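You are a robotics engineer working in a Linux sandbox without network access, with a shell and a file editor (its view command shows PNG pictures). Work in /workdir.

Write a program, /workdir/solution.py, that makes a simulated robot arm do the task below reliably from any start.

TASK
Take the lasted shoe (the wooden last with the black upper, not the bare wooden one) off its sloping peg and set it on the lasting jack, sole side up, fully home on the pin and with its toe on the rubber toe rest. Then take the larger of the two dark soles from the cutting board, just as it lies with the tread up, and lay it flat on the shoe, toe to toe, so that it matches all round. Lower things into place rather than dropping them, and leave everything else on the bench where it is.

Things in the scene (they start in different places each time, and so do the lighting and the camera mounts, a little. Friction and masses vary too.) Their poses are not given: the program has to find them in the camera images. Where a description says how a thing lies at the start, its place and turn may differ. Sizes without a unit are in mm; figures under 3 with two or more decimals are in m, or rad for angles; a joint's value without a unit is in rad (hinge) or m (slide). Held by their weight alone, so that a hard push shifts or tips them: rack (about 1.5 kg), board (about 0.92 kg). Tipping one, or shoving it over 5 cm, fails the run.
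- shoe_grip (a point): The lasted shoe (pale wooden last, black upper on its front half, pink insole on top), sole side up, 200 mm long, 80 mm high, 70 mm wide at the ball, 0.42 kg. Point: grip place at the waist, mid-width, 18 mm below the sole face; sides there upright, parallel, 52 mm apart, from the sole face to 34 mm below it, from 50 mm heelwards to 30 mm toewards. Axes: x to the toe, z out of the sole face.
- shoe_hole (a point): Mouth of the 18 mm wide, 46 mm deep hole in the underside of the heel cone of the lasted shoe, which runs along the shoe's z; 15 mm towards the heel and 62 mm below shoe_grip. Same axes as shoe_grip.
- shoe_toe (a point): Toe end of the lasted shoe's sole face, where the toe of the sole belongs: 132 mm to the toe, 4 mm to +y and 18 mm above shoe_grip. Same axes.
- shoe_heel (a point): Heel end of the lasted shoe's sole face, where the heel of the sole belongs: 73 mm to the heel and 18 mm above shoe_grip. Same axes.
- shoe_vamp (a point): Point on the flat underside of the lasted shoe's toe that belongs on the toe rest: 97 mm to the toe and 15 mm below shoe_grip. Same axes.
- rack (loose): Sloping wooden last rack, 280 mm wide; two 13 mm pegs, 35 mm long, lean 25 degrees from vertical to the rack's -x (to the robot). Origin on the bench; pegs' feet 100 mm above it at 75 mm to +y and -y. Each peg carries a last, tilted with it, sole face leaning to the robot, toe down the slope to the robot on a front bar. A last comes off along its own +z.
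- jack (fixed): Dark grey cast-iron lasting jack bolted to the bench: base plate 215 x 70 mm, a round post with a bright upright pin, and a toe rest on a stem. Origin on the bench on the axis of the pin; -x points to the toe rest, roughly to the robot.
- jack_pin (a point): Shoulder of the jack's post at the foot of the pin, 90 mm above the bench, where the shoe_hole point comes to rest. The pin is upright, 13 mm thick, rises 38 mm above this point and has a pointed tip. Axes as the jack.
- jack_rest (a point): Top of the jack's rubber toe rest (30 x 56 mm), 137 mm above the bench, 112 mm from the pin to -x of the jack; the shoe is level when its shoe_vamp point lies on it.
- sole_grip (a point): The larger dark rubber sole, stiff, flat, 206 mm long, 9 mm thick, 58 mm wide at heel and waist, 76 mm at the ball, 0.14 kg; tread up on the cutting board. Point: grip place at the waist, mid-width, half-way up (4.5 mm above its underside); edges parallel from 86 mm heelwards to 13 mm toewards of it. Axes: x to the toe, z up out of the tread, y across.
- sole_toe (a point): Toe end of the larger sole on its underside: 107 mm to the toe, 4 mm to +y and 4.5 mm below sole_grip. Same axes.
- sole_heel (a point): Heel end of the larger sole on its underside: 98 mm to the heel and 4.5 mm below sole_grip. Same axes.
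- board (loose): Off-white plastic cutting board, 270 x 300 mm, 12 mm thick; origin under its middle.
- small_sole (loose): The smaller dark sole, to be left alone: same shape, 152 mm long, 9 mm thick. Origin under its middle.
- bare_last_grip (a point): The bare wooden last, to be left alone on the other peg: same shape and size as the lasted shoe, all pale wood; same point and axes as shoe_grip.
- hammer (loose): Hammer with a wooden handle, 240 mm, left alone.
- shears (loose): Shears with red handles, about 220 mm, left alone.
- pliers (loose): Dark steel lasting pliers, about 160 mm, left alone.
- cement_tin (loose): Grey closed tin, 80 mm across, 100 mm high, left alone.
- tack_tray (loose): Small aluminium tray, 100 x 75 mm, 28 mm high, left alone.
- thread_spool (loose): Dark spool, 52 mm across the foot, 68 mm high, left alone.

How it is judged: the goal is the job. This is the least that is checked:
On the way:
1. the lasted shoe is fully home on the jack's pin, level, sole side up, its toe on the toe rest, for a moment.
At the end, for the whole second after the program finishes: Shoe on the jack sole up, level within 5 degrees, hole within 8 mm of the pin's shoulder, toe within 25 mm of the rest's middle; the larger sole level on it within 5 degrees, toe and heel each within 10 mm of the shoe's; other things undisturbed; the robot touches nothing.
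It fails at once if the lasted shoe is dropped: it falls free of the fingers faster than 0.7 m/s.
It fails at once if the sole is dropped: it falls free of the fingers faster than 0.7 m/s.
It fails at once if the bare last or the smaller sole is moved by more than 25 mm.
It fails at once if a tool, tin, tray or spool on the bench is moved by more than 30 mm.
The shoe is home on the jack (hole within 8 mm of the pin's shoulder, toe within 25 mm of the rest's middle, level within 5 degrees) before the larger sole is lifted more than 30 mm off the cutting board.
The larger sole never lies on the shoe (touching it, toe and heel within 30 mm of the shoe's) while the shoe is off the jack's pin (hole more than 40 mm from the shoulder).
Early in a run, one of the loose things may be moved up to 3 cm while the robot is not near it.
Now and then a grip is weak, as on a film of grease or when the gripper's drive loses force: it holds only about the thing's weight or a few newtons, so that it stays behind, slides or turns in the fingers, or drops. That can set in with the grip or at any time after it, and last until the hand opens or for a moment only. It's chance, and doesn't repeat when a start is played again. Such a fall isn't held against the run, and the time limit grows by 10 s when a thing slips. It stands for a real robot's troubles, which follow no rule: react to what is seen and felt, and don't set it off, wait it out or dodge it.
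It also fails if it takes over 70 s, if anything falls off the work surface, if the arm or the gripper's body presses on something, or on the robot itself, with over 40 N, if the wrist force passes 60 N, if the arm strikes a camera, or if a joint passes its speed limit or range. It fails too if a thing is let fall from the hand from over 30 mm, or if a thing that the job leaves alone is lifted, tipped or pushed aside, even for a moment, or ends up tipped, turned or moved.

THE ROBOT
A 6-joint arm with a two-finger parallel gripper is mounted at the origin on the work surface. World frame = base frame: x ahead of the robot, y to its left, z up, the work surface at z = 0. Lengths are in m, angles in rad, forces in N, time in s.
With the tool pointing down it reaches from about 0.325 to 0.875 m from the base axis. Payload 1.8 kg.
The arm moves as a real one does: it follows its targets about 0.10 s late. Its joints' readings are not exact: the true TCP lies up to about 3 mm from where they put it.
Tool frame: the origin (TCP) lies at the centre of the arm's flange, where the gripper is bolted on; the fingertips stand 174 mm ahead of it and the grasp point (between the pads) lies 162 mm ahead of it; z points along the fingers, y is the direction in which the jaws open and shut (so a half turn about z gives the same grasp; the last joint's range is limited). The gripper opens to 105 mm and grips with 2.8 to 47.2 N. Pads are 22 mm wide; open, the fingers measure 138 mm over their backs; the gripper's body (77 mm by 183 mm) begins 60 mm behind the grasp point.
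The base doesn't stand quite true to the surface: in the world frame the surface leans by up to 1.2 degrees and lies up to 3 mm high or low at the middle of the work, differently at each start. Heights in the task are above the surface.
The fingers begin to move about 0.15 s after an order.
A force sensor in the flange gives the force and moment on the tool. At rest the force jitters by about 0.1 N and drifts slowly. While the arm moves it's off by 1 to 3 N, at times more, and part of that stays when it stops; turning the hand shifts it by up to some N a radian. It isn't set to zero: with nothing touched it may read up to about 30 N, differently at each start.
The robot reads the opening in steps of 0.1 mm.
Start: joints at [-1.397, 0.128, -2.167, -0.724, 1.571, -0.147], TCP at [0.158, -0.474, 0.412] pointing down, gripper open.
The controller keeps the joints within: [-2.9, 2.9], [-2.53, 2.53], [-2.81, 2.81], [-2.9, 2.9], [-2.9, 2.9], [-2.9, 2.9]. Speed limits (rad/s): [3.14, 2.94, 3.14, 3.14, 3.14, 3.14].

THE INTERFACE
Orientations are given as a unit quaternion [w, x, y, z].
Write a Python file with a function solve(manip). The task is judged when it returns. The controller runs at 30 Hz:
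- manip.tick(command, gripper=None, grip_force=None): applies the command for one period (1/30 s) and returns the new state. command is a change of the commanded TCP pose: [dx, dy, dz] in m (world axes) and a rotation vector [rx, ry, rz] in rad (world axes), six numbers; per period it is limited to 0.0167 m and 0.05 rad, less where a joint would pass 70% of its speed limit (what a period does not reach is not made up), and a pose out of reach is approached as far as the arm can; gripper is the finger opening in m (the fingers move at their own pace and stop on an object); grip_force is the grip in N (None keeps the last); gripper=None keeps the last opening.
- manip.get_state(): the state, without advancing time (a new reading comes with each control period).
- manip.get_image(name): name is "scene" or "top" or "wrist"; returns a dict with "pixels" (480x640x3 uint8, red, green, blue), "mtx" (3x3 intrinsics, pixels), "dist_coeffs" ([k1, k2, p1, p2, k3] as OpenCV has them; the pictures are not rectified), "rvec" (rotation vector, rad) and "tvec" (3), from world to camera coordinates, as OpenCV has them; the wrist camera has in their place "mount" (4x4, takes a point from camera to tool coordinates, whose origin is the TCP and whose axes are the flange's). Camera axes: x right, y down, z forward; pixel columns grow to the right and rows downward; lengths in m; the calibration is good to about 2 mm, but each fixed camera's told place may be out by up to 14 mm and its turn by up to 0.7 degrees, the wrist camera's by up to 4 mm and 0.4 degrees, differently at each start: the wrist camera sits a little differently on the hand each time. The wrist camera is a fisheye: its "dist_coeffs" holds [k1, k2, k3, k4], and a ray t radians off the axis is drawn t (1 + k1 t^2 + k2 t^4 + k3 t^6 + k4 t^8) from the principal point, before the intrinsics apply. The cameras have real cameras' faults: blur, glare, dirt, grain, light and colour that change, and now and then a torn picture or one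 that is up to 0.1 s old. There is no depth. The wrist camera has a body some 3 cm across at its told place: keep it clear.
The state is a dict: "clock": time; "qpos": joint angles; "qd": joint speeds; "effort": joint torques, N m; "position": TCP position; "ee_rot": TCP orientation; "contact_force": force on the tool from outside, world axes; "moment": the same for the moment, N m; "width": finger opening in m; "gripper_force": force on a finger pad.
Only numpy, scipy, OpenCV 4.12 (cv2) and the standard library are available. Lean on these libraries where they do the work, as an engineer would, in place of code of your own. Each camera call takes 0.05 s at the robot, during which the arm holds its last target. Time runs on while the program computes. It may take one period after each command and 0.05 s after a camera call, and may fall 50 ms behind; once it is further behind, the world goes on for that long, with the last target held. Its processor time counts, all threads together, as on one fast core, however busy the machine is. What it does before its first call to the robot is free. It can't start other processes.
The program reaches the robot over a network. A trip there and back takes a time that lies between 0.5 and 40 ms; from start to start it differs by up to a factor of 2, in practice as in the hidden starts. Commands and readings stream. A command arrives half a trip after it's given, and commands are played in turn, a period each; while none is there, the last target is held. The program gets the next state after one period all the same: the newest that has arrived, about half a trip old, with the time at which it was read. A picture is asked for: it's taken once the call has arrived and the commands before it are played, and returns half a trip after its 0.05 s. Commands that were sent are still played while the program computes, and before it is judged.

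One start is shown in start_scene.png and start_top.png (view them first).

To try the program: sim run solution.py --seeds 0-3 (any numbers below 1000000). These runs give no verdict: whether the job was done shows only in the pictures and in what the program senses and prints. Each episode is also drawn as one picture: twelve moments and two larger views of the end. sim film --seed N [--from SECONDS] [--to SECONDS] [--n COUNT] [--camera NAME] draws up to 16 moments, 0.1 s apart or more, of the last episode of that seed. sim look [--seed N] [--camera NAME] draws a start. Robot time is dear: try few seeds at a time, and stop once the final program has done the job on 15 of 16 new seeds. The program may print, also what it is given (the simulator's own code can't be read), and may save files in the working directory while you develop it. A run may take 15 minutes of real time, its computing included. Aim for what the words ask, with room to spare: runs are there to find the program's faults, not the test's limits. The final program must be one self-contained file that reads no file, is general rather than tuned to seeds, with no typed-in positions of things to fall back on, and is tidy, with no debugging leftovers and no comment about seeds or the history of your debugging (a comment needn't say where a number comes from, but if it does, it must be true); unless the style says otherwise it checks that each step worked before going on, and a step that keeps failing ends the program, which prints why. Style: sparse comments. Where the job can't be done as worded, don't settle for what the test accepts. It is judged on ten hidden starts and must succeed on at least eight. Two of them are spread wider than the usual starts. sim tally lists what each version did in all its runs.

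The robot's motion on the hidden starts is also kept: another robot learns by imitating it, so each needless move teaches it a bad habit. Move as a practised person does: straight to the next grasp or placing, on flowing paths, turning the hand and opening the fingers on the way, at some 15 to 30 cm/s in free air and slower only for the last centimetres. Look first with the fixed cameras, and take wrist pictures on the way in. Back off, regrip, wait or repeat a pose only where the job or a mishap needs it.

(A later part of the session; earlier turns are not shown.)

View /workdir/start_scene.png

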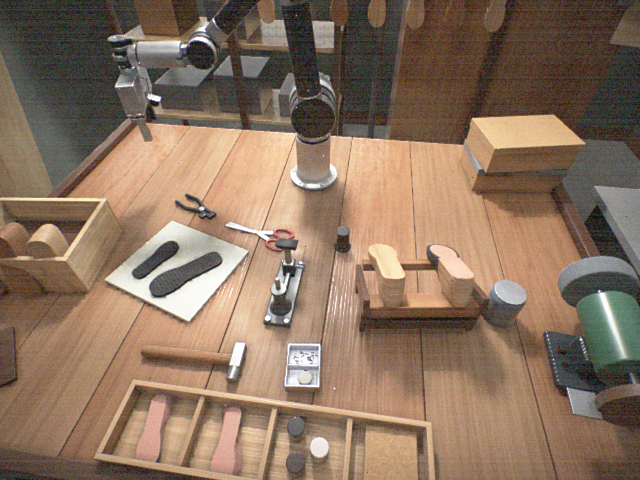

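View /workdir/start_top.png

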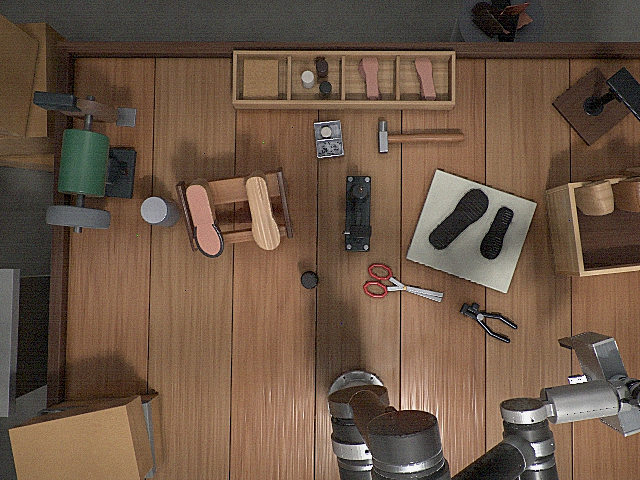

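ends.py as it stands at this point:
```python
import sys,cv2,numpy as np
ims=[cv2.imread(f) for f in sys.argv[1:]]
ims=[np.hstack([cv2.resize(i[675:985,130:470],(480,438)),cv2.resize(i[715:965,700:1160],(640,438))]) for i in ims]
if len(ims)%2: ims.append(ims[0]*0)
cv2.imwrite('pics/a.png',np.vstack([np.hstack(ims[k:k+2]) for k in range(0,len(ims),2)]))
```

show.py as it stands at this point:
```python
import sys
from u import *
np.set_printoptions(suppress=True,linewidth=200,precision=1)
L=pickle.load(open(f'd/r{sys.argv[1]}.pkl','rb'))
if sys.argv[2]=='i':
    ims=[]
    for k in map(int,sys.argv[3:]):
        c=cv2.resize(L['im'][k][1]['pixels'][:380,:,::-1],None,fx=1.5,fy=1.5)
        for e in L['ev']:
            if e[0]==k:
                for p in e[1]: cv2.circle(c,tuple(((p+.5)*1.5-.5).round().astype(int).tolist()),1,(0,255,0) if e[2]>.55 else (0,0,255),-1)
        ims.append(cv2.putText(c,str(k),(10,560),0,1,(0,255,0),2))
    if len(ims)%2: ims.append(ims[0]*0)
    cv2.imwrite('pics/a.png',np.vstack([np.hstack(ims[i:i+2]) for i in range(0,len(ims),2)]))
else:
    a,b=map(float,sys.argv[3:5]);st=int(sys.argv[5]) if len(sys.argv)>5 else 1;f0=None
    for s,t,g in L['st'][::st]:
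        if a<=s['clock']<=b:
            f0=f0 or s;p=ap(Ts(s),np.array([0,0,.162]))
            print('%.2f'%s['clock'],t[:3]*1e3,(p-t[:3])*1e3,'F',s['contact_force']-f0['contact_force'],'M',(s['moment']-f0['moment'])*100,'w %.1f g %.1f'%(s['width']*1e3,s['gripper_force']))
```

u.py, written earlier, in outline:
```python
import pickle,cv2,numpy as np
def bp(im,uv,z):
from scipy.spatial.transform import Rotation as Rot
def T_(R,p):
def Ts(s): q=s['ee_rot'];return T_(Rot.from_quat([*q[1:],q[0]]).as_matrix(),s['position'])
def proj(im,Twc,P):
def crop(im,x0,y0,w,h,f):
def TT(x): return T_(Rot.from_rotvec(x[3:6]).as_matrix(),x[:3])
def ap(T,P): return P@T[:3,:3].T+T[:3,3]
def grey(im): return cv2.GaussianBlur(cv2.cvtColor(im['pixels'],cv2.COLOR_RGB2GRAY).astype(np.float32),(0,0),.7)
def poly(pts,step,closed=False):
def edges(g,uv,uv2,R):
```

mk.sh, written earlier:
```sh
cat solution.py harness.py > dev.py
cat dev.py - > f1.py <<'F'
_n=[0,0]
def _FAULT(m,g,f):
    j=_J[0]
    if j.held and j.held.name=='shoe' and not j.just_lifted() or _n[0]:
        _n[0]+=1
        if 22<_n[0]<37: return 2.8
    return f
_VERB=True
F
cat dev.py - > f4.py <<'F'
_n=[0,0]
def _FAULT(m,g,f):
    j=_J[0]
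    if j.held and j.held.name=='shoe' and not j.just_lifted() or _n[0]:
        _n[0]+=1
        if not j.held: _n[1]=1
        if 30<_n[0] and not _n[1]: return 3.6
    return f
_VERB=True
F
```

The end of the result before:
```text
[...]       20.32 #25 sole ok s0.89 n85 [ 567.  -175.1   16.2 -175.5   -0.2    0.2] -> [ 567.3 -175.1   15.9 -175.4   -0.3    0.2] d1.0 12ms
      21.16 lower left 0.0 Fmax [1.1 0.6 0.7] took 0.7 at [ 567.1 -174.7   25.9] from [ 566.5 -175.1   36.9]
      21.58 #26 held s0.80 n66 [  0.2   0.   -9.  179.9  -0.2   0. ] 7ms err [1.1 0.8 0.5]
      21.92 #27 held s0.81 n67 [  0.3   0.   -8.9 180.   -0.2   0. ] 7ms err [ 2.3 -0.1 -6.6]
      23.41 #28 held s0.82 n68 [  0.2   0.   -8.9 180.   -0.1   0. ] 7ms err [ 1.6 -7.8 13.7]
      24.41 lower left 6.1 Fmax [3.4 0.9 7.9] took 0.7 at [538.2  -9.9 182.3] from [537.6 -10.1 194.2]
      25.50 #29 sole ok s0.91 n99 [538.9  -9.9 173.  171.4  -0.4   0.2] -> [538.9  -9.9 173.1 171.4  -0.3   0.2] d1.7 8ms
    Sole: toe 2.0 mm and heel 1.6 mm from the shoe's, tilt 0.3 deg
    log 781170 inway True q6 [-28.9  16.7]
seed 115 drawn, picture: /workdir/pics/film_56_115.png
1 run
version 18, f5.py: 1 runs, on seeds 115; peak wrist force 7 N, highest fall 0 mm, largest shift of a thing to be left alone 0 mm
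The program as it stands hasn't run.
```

```bash
cd /workdir && sed -i 's/^TRIES = 5/TRIES = 7/' solution.py && awk 'length>113{print FNR": "length}' solution.py; sim run solution.py --seeds 200-205 2>&1 | cut -c1-200 | grep -v "drawn\|printed"; python3 ends.py pics/film_*_20[0-5].png; sim tally | tail -1
```

View /workdir/pics/a.png

```text
seed 200: ran (18.42 s, 0.27 s of it while the program computed)
  peaks (forces smoothed over 0.04 s; joint_speed as a share of its limit): {'wrist_N': 8.98, 'joint_speed': 0.68}
    Shoe: hole 1.8 mm beside and -5.7 mm above the pin's foot, tilt 0.2 deg, turn 0.1 deg
    Sole: toe 2.2 mm and heel 2.7 mm from the shoe's, tilt 0.4 deg
    Done: the shoe is home on the jack and the sole lies on it.
seed 201: ran (20.28 s, 0.27 s of it while the program computed)
  peaks (forces smoothed over 0.04 s; joint_speed as a share of its limit): {'wrist_N': 8.42, 'joint_speed': 0.48}
    Shoe: hole 2.2 mm beside and -1.9 mm above the pin's foot, tilt 0.3 deg, turn -0.1 deg
    Sole: toe 1.2 mm and heel 1.2 mm from the shoe's, tilt 0.1 deg
    Done: the shoe is home on the jack and the sole lies on it.
seed 202: ran (19.43 s, 0.17 s of it while the program computed)
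  peaks (forces smoothed over 0.04 s; joint_speed as a share of its limit): {'wrist_N': 10.51, 'joint_speed': 0.46}
    Shoe: hole 1.8 mm beside and -0.5 mm above the pin's foot, tilt 0.7 deg, turn -0.3 deg
    Sole: toe 1.4 mm and heel 1.7 mm from the shoe's, tilt 0.1 deg
    Done: the shoe is home on the jack and the sole lies on it.
seed 203: ran (20.07 s, 0.16 s of it while the program computed)
  peaks (forces smoothed over 0.04 s; joint_speed as a share of its limit): {'wrist_N': 10.44, 'joint_speed': 0.47}
    Shoe: hole 1.0 mm beside and -1.6 mm above the pin's foot, tilt 0.3 deg, turn 0.4 deg
    Sole: toe 1.3 mm and heel 1.5 mm from the shoe's, tilt 0.3 deg
    Done: the shoe is home on the jack and the sole lies on it.
seed 204: ran (22.64 s, 0.19 s of it while the program computed)
  peaks (forces smoothed over 0.04 s; joint_speed as a share of its limit): {'wrist_N': 10.73, 'joint_speed': 0.61}
    Shoe: hole 0.2 mm beside and -0.3 mm above the pin's foot, tilt 0.2 deg, turn -0.1 deg
    13.6 s: the grip on the sole is too weak
    Sole: toe 1.1 mm and heel 0.8 mm from the shoe's, tilt 0.0 deg
    Done: the shoe is home on the jack and the sole lies on it.
seed 205: ran (19.24 s, 0.17 s of it while the program computed)
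  peaks (forces smoothed over 0.04 s; joint_speed as a share of its limit): {'wrist_N': 7.79, 'joint_speed': 0.48}
    Shoe: hole 1.4 mm beside and -5.2 mm above the pin's foot, tilt 0.6 deg, turn 0.2 deg
    Sole: toe 0.9 mm and heel 1.1 mm from the shoe's, tilt 0.2 deg
    Done: the shoe is home on the jack and the sole lies on it.
6 run
version 19, solution.py as it stands: 6 runs, on seeds 200-205; peak wrist force 11 N, highest fall 0 mm, largest shift of a thing to be left alone 5 mm
```

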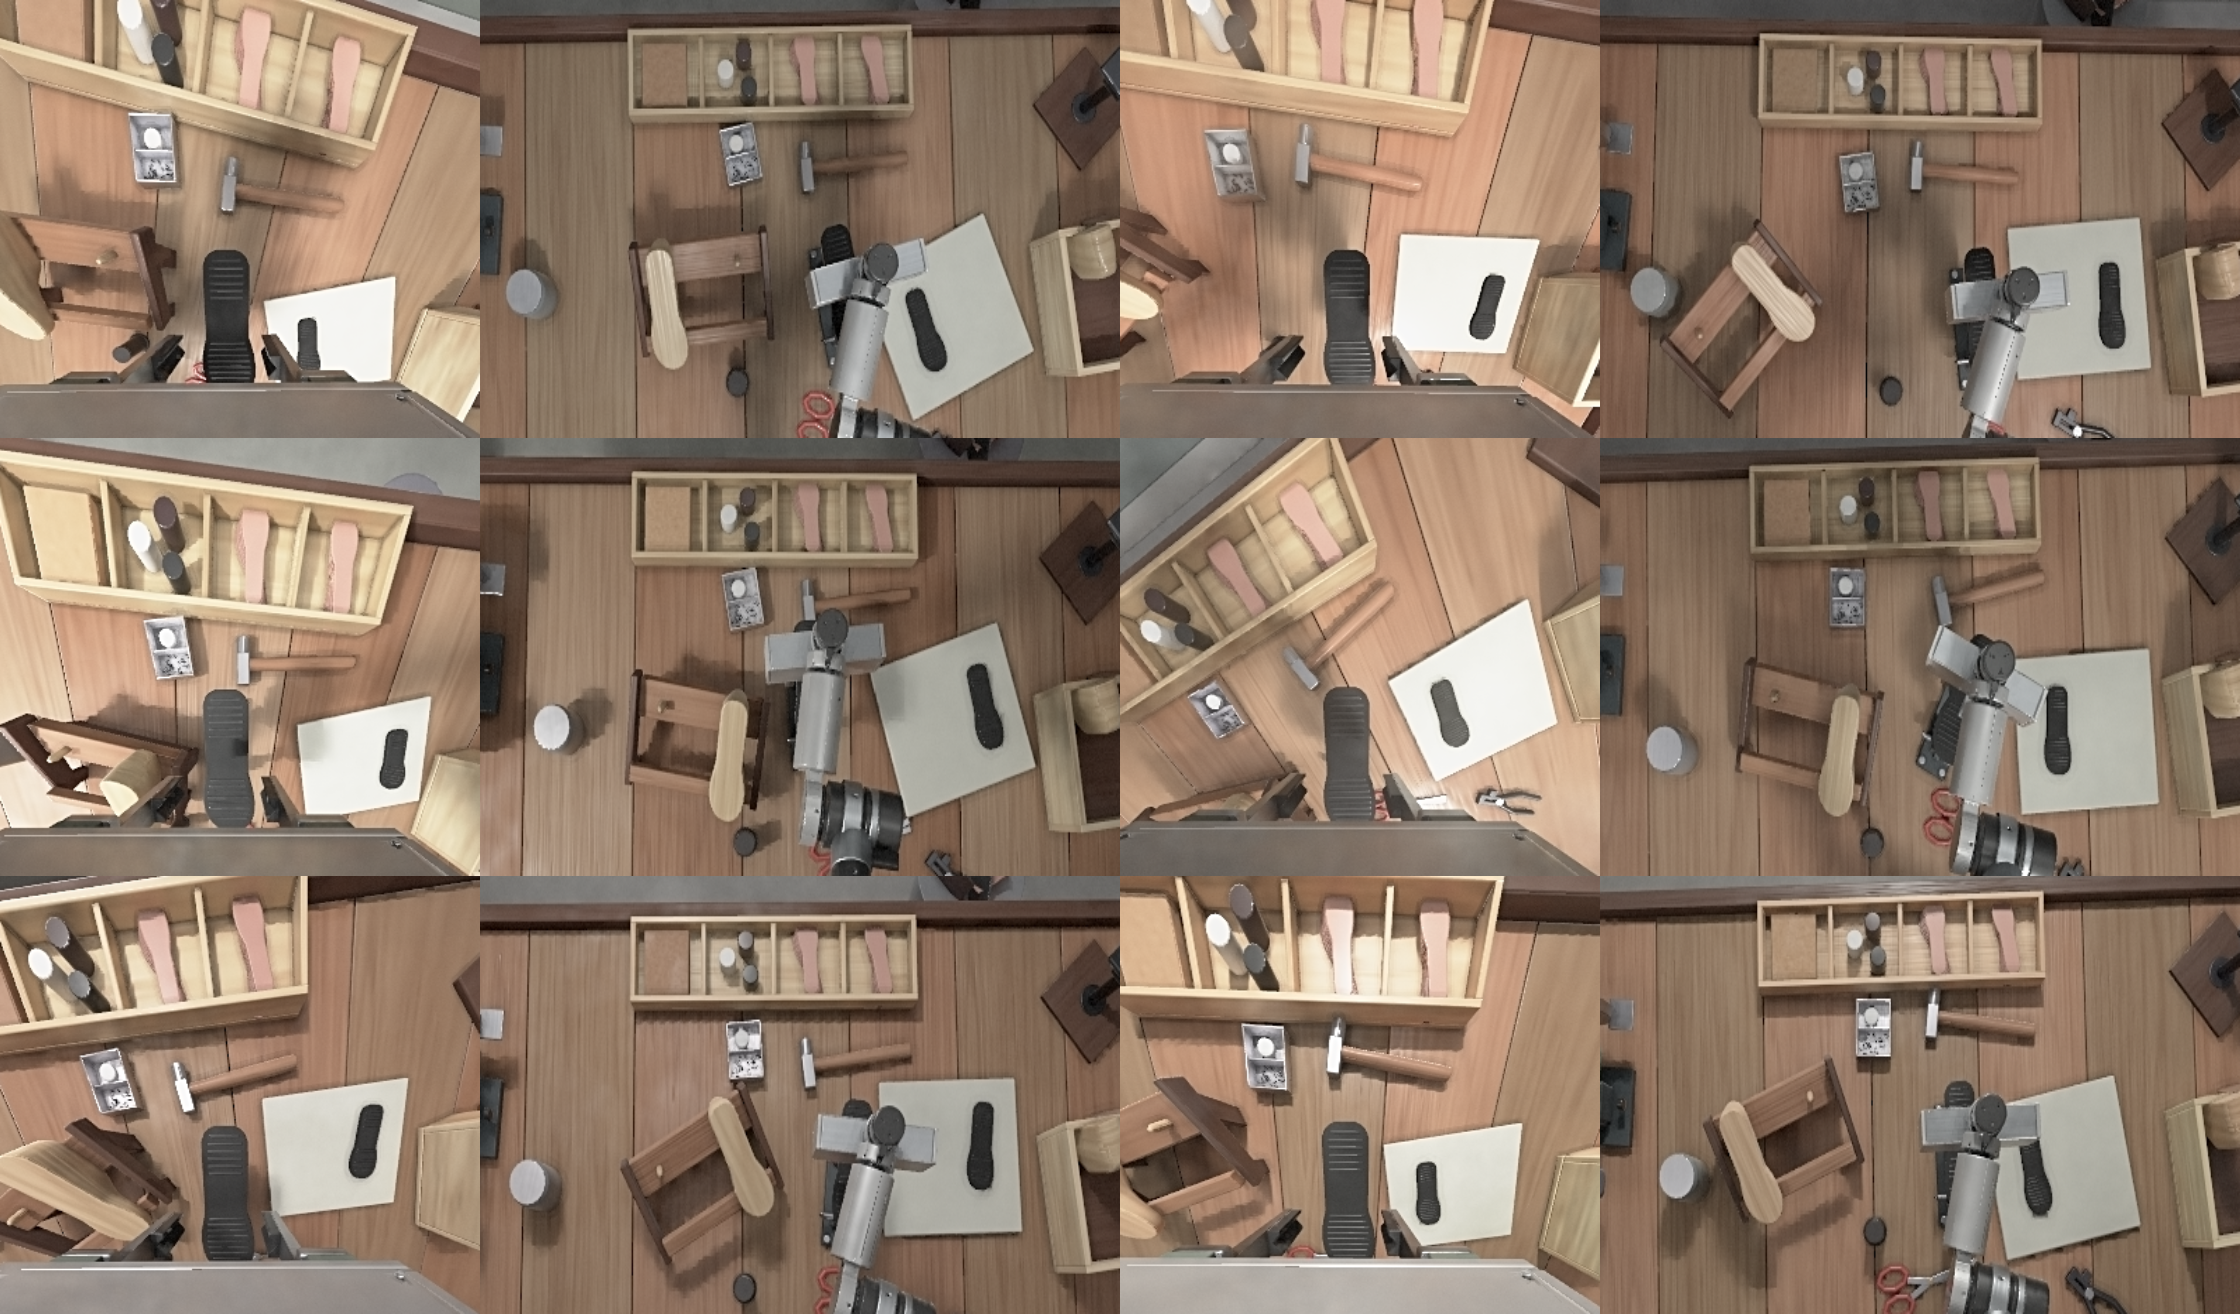

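```bash
cd /workdir && for s in 200 201 202 203 204 205; do sim film --seed $s --camera top --n 2; done; python3 - <<'E'
import cv2,glob,numpy as np
o=[]
for s in range(200,206):
    i=cv2.imread(sorted(glob.glob(f'/workdir/pics/part_*_{s}.png'))[-1]);print(i.shape)
    h,w=i.shape[:2];a,b=(cv2.cvtColor(x,cv2.COLOR_BGR2GRAY).astype(float) for x in(i[:,:w//2],i[:,w//2:]))
    b*=np.median(a/(b+1))
    o.append(cv2.resize(np.clip(128+3*(b-a),0,255).astype(np.uint8)[int(h*.2):int(h*.7),int(w*.08):int(w*.46)],(900,440)))
cv2.imwrite('/workdir/pics/a.png',np.vstack([np.hstack(o[k:k+2]) for k in (0,2,4)]))
E
```

View /workdir/pics/a.png

```text
picture: /workdir/pics/part_3_200.png
picture: /workdir/pics/part_4_201.png
picture: /workdir/pics/part_5_202.png
picture: /workdir/pics/part_6_203.png
picture: /workdir/pics/part_7_204.png
picture: /workdir/pics/part_8_205.png
(450, 1200, 3)
(450, 1200, 3)
(450, 1200, 3)
(450, 1200, 3)
(450, 1200, 3)
(450, 1200, 3)
```

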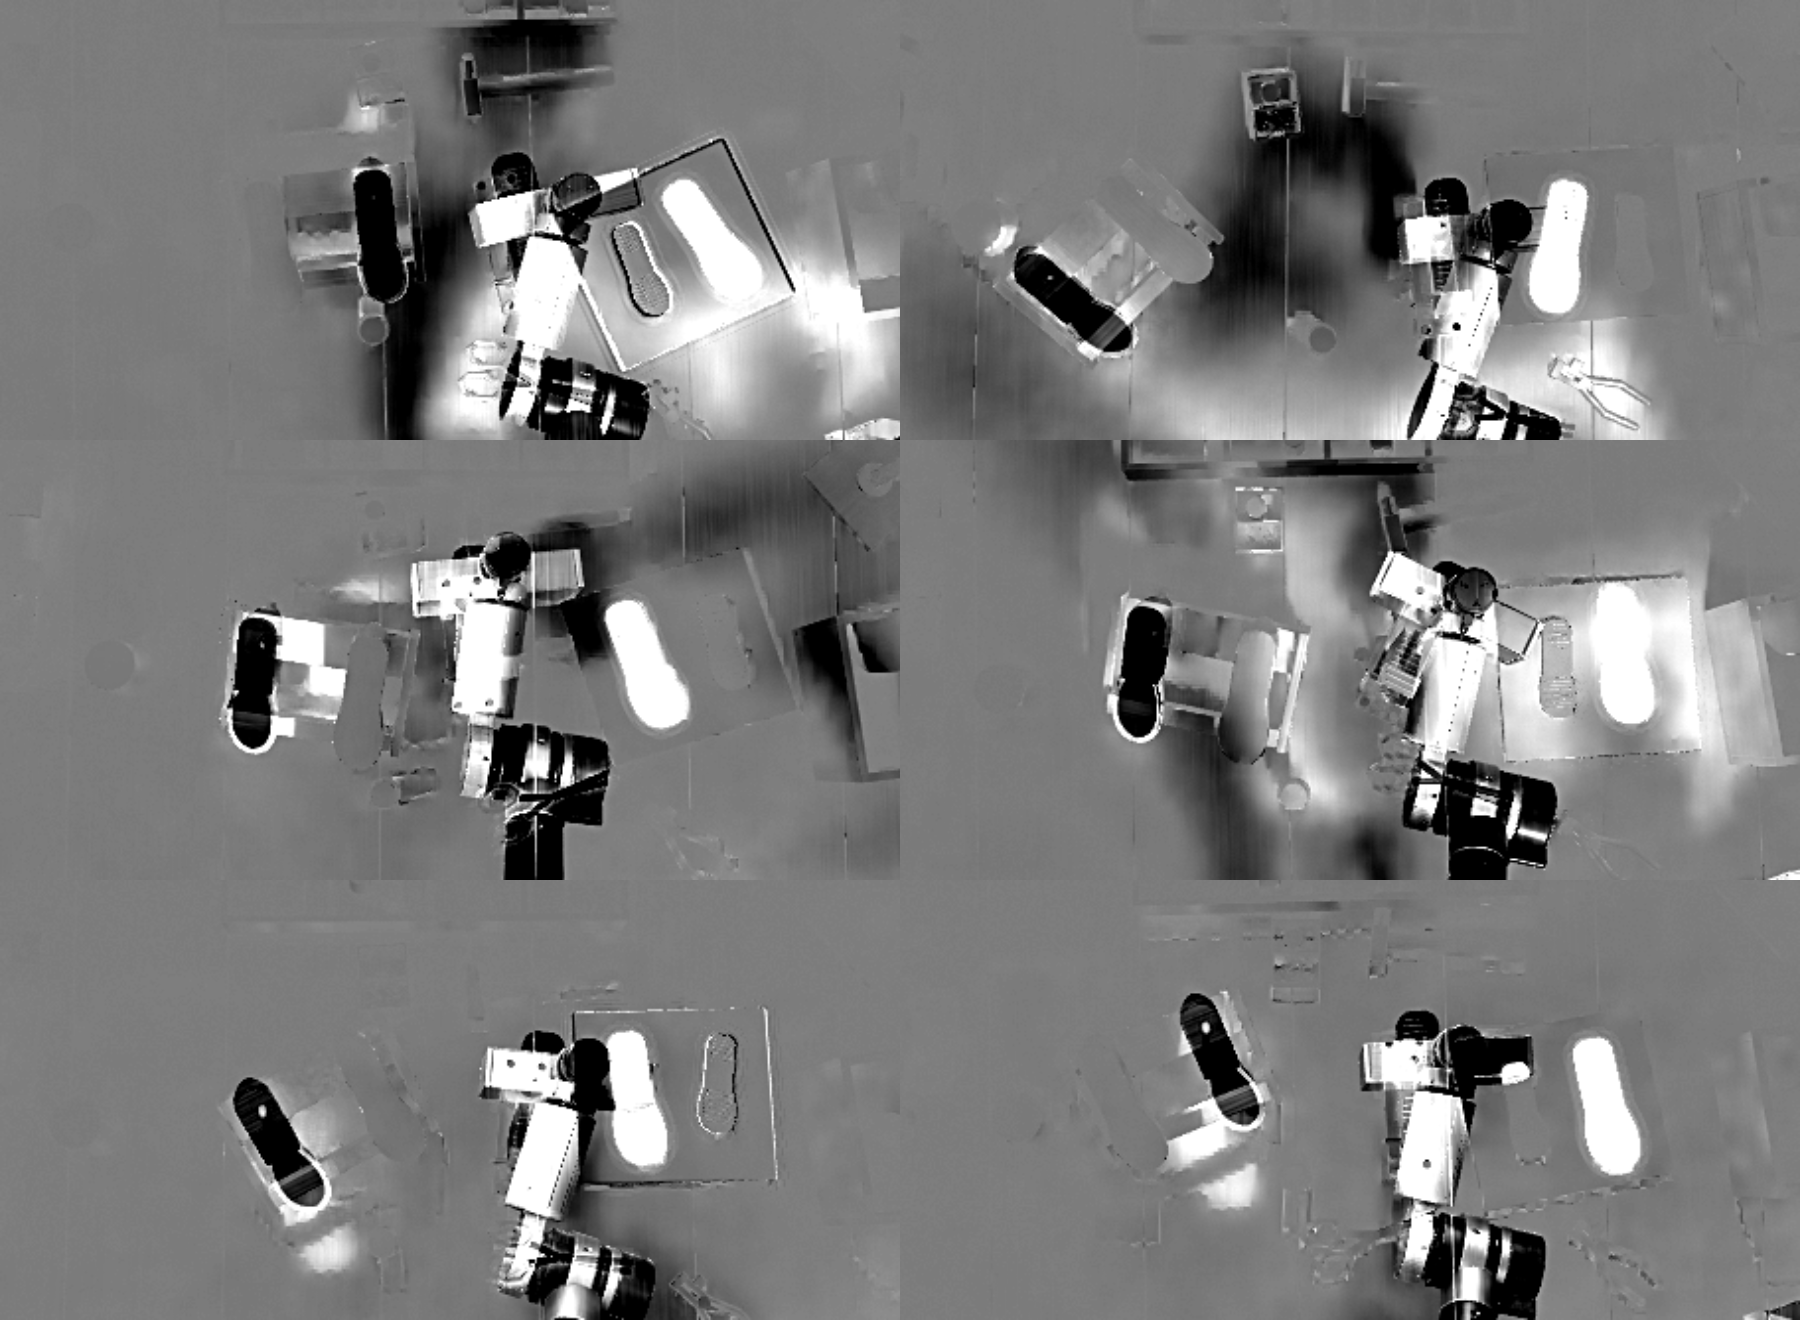

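```bash
cd /workdir && sh mk.sh; echo "_VERB=True" >> dev.py; sim run dev.py --seeds 200 2>&1 | cut -c1-200 | grep -v " jack " | tee o1; sim tally | tail -2
```

```text
seed 200: ran (18.57 s, 0.15 s of it while the program computed)
  peaks (forces smoothed over 0.04 s; joint_speed as a share of its limit): {'wrist_N': 8.9, 'joint_speed': 0.68}
  printed:
      2.08 #2 shoe ok s0.73 n63 [ 535.8  138.7  146.7 -172.5   24.7   -2.7] -> [ 530.9  112.8  151.3 -175.6   24.7   -0.5] d14.9 12ms
      2.75 #3 shoe ok s0.93 n75 [ 529.3  134.9  149.7 -173.8   25.1   -0.5] -> [ 529.   130.3  151.3 -174.    25.    -0. ] d6.3 19ms
      3.24 #4 shoe ok s0.77 n109 [ 529.2  131.7  148.8 -174.6   25.2   -0.3] -> [ 529.2  131.2  149.5 -174.5   25.2   -0.2] d3.2 20ms
      3.63 #5 shoe ok s0.97 n103 [ 527.3  131.   152.3 -175.7   25.4   -0.5] -> [ 528.1  130.7  150.7 -175.    25.3   -0.4] d2.4 12ms
      4.53 lower left 0.0 Fmax [0.8 0.6 0.8] took 0.5 at [514.8 129.9 142.3] from [508.7 128.9 154.7]
      5.00 #6 held s0.83 n53 [ 15.9   0.    2.5 179.5   0.7   0. ] 12ms err [0.1 0.7 0.5]
      5.39 #7 held s0.77 n49 [ 16.    0.    2.5 179.6   1.2   0. ] 8ms err [ 3.9  1.  -4.5]
      6.22 #8 held s0.83 n53 [ 15.9   0.    2.9 179.3   1.2   0. ] 7ms err [-4.6 17.6 -0.2]
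      6.78 #9 held s0.80 n51 [ 15.7   0.    2.8 179.4   1.5   0. ] 7ms err [-2.4  6.5  5.2]
      8.88 lower left 4.5 Fmax [1.7 0.7 7.9] took 1.8 at [517.3 -72.3 150.2] from [516.1 -72.4 200.8]
      9.24 #10 shoe ok s0.58 n33 [ 532.8  -67.   147.7 -169.4    0.4    0.2] -> [ 532.7  -68.7  152.5 -169.8    1.     0.1] d1.3 28ms
    Shoe: hole 1.4 mm beside and -2.7 mm above the pin's foot, tilt 0.6 deg, turn -0.6 deg
      9.63 #11 shoe ok s0.62 n46 [ 532.9  -69.2  153.9 -169.4    0.5    0. ] -> [ 532.7  -69.   153.  -169.5    0.5    0. ] d1.4 20ms
      10.77 #12 sole ok s1.00 n93 [ 498.1 -391.8   12.4 -147.6    0.5    0.2] -> [ 498.  -392.    13.3 -147.6    0.5    0.2] d4.2 15ms
      11.22 #13 sole ok s0.92 n115 [ 499.6 -388.2   18.1 -148.1    0.4    0.2] -> [ 499.2 -388.5   16.5 -147.9    0.4    0.2] d2.7 11ms
      11.65 #14 sole ok s0.99 n90 [ 499.8 -388.1   19.4 -147.9    0.4    0.2] -> [ 499.6 -388.1   18.4 -147.9    0.4    0.2] d1.7 16ms
      12.55 lower left 0.0 Fmax [1.8 1.8 8.1] took 0.8 at [ 499.3 -389.3   27.7] from [ 498.4 -388.8   38.7]
      12.98 #15 held s0.80 n65 [  0.8   0.   -8.  179.9  -0.5   0. ] 11ms err [ 1.7 -1.   0.9]
      13.31 #16 held s0.78 n63 [  0.9   0.   -7.4 179.9  -0.6   0. ] 7ms err [ -1.9   1.8 -13.1]
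      15.20 #17 held s0.83 n67 [  0.9   0.   -7.  179.8  -0.5   0. ] 16ms err [-0.2 -6.2 10.1]
      16.17 lower left 5.4 Fmax [4.  1.1 7.8] took 0.7 at [507.4 -73.3 184.7] from [506.8 -73.8 197.4]
      17.27 #18 sole ok s0.95 n101 [ 508.9  -72.8  175.7 -169.6    0.6    0.1] -> [ 508.9  -72.9  176.3 -169.6    0.7    0.1] d1.6 8ms
    Sole: toe 1.4 mm and heel 1.3 mm from the shoe's, tilt 0.3 deg
    log 802757 inway False q6 [-77.2   1.1]
seed 200 drawn, picture: /workdir/pics/film_63_200.png
1 run
version 19, solution.py as it stands: 6 runs, on seeds 200-205; peak wrist force 11 N, highest fall 0 mm, largest shift of a thing to be left alone 5 mm
version 20, dev.py: 1 runs, on seeds 200; peak wrist force 9 N, highest fall 0 mm, largest shift of a thing to be left alone 9 mm
```

```bash
cd /workdir && python3 show.py 802757 f 12.0 13.2 1; cat > t8.py <<'E'
from u import *
import glob
np.set_printoptions(suppress=True,linewidth=200,precision=1)
for fn in sorted(glob.glob('d/r*.pkl')):
    L=pickle.load(open(fn,'rb'))
    if not isinstance(L,dict) or 'st' not in L: continue
    S=L['st'];g=[x[2] for x in S]
    for i in range(1,len(S)):
        if g[i] is not None and abs(g[i]-.042)<1e-4 and g[i-1]!=g[i]:
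            z=np.median([x[0]['contact_force'] for x in S[i-22:i-12]],0)
            print(fn,np.array([(x[0]['contact_force']-z)[2] for x in S[i-5:i+12]]))
E
python3 t8.py
```

```text
12.02 [ 498.3 -391.5   31.7] [1.3 3.6 2.2] F [0. 0. 0.] M [0. 0. 0.] w 80.1 g 0.0
12.05 [ 498.1 -391.1   31. ] [1.3 2.7 1.9] F [-0.   0.   0.3] M [-1.2  1.7 -0.3] w 80.1 g 0.0
12.08 [ 498.  -390.6   30.4] [1.1 2.  1.5] F [-0.2  0.5  0.2] M [0.6 3.3 0.7] w 80.1 g 0.0
12.12 [ 498.  -390.2   29.9] [0.9 1.3 1.4] F [-0.6  0.3  0.3] M [0.3 3.2 0.4] w 80.1 g 0.0
12.15 [ 498.  -389.8   29.4] [0.9 0.8 1.5] F [-0.2  0.4  0.2] M [1.  3.1 0.1] w 80.1 g 0.0
12.18 [ 498.  -389.5   29. ] [1.  0.3 1.8] F [-0.1  0.2  0.3] M [ 1.4  2.  -0. ] w 80.1 g 0.0
12.22 [ 498.  -389.2   28.5] [ 1.2 -0.1  2. ] F [-0.4  0.   0.9] M [0.2 3.  0.2] w 80.1 g 0.0
12.25 [ 498.  -389.    28.1] [ 1.3 -0.4  2.3] F [-0.5 -0.1  0.4] M [1.  2.8 0. ] w 80.1 g 0.0
12.28 [ 497.9 -388.8   27.6] [ 1.4 -0.7  2.6] F [-0.6  0.1  0.7] M [0.2 2.7 0.1] w 80.1 g 0.0
12.32 [ 497.9 -388.6   27.2] [ 1.6 -0.9  2.8] F [-0.6  0.   0.6] M [ 0.6  2.6 -1.2] w 80.1 g 0.0
12.35 [ 497.8 -388.5   26.8] [ 1.8 -1.   2.9] F [-0.1 -0.1  0.5] M [ 0.7  1.6 -0.3] w 80.1 g 0.0
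12.38 [ 497.7 -388.4   26.4] [ 1.9 -1.1  3.1] F [-0.6 -0.2  0.5] M [ 0.8  2.7 -0.7] w 80.1 g 0.0
12.42 [ 497.6 -388.3   26. ] [ 2.  -1.2  3.1] F [-1.1 -0.2  1. ] M [ 0.3  2.9 -0.7] w 80.1 g 0.0
12.45 [ 497.6 -388.3   25.6] [ 2.1 -1.3  3.2] F [-0.4 -0.   0.5] M [ 0.4  2.4 -0.4] w 80.1 g 0.0
12.48 [ 497.5 -388.2   25.2] [ 2.  -1.3  3.2] F [-0.1  0.1  1. ] M [-1.8  0.5 -0.9] w 80.1 g 0.0
12.52 [ 497.5 -388.2   24.8] [ 1.8 -1.   3. ] F [ 1.1 -1.2  2.2] M [-59.6 -53.9   3. ] w 80.1 g 2.6
12.55 [ 497.5 -388.2   26.7] [ 1.8 -1.1  1. ] F [-2.4  1.9  8.6] M [-2.8 13.5 -1.9] w 80.1 g 4.1
12.58 [ 497.5 -388.2   26.7] [ 1.8 -1.1  0.9] F [-0.9  0.9  8.9] M [-23.5 -10.3   0.1] w 79.9 g 4.1
12.62 [ 497.5 -388.2   26.7] [ 1.8 -1.   0.9] F [ 1.2 -1.4  7.6] M [-52.7 -42.3   2. ] w 80.1 g 3.5
12.65 [ 497.5 -388.2   26.7] [ 1.8 -1.   0.9] F [ 0.6 -0.9  7.9] M [-49.6 -40.    2. ] w 80.1 g 3.5
12.68 [ 497.5 -388.2   26.7] [ 1.8 -1.   0.9] F [ 0.7 -0.6  8.2] M [-48.3 -39.6   1.8] w 80.1 g 3.5
12.72 [ 497.5 -388.2   26.7] [ 1.8 -1.1  0.9] F [ 1.8 -2.9  6.4] M [-86.6 -63.3   0.7] w 79.8 g 2.5
12.75 [ 497.5 -388.2   26.7] [ 1.8 -1.1  0.9] F [ 1.8 -3.9  5.4] M [-95.1 -53.5  -3.4] w 77.0 g 2.4
12.78 [ 497.5 -388.2   26.7] [ 1.8 -1.1  0.9] F [ 2.  -3.5  5.8] M [-95.1 -56.4  -2.8] w 72.4 g 2.5
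12.82 [ 497.5 -388.2   26.7] [ 1.8 -1.1  0.9] F [ 1.1 -3.7  6.8] M [-55.9 -22.2  -3.3] w 66.9 g 5.0
12.85 [ 497.5 -388.2   26.7] [ 1.8 -1.1  0.9] F [ 2.  -3.8  6. ] M [-90.4 -59.5  -2.3] w 60.8 g 3.1
12.88 [ 497.5 -388.2   26.7] [ 1.7 -1.   0.9] F [-1.4 -0.4  9.2] M [-41.3  -6.7   0.5] w 57.6 g 24.6
12.92 [ 497.5 -388.2   26.7] [ 1.7 -1.   0.9] F [-1.1  0.1  9.2] M [-22.2   1.3  -1.9] w 57.6 g 25.3
13.02 [ 497.5 -388.2   27.5] [ 1.7 -1.   0.1] F [-1.6  0.3  9.4] M [-16.8   0.7  -1.5] w 57.6 g 25.4
13.05 [ 497.5 -388.2   29. ] [ 1.7 -1.  -1.4] F [-1.7  0.2  9.6] M [-17.1   1.5  -2.1] w 57.6 g 25.4
13.08 [ 497.5 -388.1   31.3] [ 1.7 -1.  -3.7] F [-1.4  0.6  9.7] M [-16.8   0.4  -1.7] w 57.6 g 25.4
13.12 [ 497.5 -388.1   33.9] [ 1.7 -1.1 -6.2] F [ 1.1 -2.3  5.3] M [-60.2 -44.4  -0.5] w 57.6 g 23.7
13.15 [ 497.5 -388.    36.7] [ 1.4 -0.8 -9. ] F [ 1.1 -1.1  0.8] M [-28.5 -21.7   0.5] w 57.6 g 22.1
13.18 [ 497.5 -387.9   39.9] [  0.5  -0.1 -12. ] F [ 1.  -1.4 -0.4] M [-17.  -13.1   1.5] w 57.6 g 22.1
d/r032301.pkl [ 0.7  1.   2.9  4.9  0.9 -0.1  0.3  0.1 -0.4  0.6 -0.3 -0.1 -0.1  1.3 -0.4 -0.6 -0.4]
d/r124176.pkl [ 0.2 -0.   0.1  0.  -0.1 -0.2 -0.5 -0.  -0.  -0.2  0.1 -0.4 -0.2 -0.1 -0.8 -0.5 -0.4]
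d/r124176.pkl [ 0.1  0.6  0.5 -0.   0.5  0.7  0.2  0.4  0.3  0.4  0.7  0.6  0.5  0.5  0.6  0.7  0.4]
d/r227862.pkl [ 0.  -0.1 -0.3  0.1 -0.1 -0.3 -0.3 -0.4 -0.4 -0.5 -0.3 -0.2 -0.6 -0.9 -2.1 -1.5 -1.6]
d/r374570.pkl [-0.1  0.1  0.3  0.2 -0.2 -0.3 -0.4 -0.2 -0.4  0.  -0.3 -0.3 -0.  -0.6 -0.5 -0.1  0.2]
d/r398734.pkl [ 0.6  0.2  0.6  0.4  0.1  0.3 -0.2  0.6 -0.2  0.5  0.1 -0.   0.   0.4  1.   0.6  1. ]
d/r567893.pkl [ 0.3  0.3  0.3  0.3  0.3 -0.1  0.5  0.5  0.7  0.5  0.5  0.3  0.2  0.2 -0.4 -0.   0.5]
d/r567893.pkl [-0.2  0.3  0.3 -0.   1.   2.   0.7  1.1  3.1  4.1  3.   3.2  3.5  3.4  3.8  3.3  3.5]
d/r567893.pkl [-0.1 -0.1 -0.1 -0.1  0.   2.5  4.1  3.7  3.5  2.4  1.6  1.6  2.   2.6  3.1  3.4  3.3]
d/r690018.pkl [-0.  -0.   0.4 -0.  -0.7 -0.3 -0.2 -0.5 -0.3 -0.3 -0.8 -0.3 -0.6 -0.5 -1.2 -1.9 -2. ]
d/r690018.pkl [-1.4 -1.4 -1.2 -0.7 -1.  -1.8 -1.8 -1.1  0.1  0.8  0.6  0.8  0.6  0.7 -0.8 -2.  -1.2]
d/r690018.pkl [ 0.2  0.4  0.2  0.3  0.4 -0.3 -0.3 -0.1 -0.4  0.1 -0.   0.   0.3 -0.1  0.3 -0.7 -1.7]
d/r781170.pkl [ 0.2 -0.1 -0.1  0.1 -0.  -0.2 -0.1  0.3 -0.   0.  -0.1 -0.1  0.4 -0.1 -0.7 -1.  -0.9]
d/r781170.pkl [-0.5 -0.8 -2.3 -2.5 -1.4 -1.7 -0.8 -1.  -0.1  0.4 -0.2 -0.2 -0.6 -0.7 -1.3 -2.2 -2.5]
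d/r781170.pkl [-0.4  0.3  0.3 -0.   0.3 -0.3 -0.3  0.  -0.4 -0.1 -0.2  0.4 -0.1  0.3  0.1  0.3  0.3]
d/r802757.pkl [0.6 0.2 0.6 1.9 8.3 8.6 7.3 7.5 7.9 6.  5.  5.5 6.4 5.6 8.9 8.9 9.1]
d/r832071.pkl [-0.3  0.2  0.1  0.3  0.3  0.2 -0.1  0.1 -0.4 -0.1 -0.3 -0.3 -0.5 -0.2 -0.9 -1.  -0.9]
d/r932394.pkl [-0.5 -0.3 -0.5 -0.1 -0.2 -0.3 -0.2 -0.3 -0.1 -0.3 -0.2 -0.2 -0.1 -0.2 -0.9 -0.4 -0.7]
d/r946365.pkl [ 0.6  0.2  0.4  0.4  0.4 -0.3 -0.1  0.3 -0.4 -0.1 -0.4 -0.2  0.   0.  -0.1  0.   0.1]
d/r981313.pkl [-0.2  0.1 -0.   0.3  0.5  0.5 -0.2  0.3 -0.3  0.1  0.  -0.  -0.1 -0.2  0.7  0.6  0.4]
```

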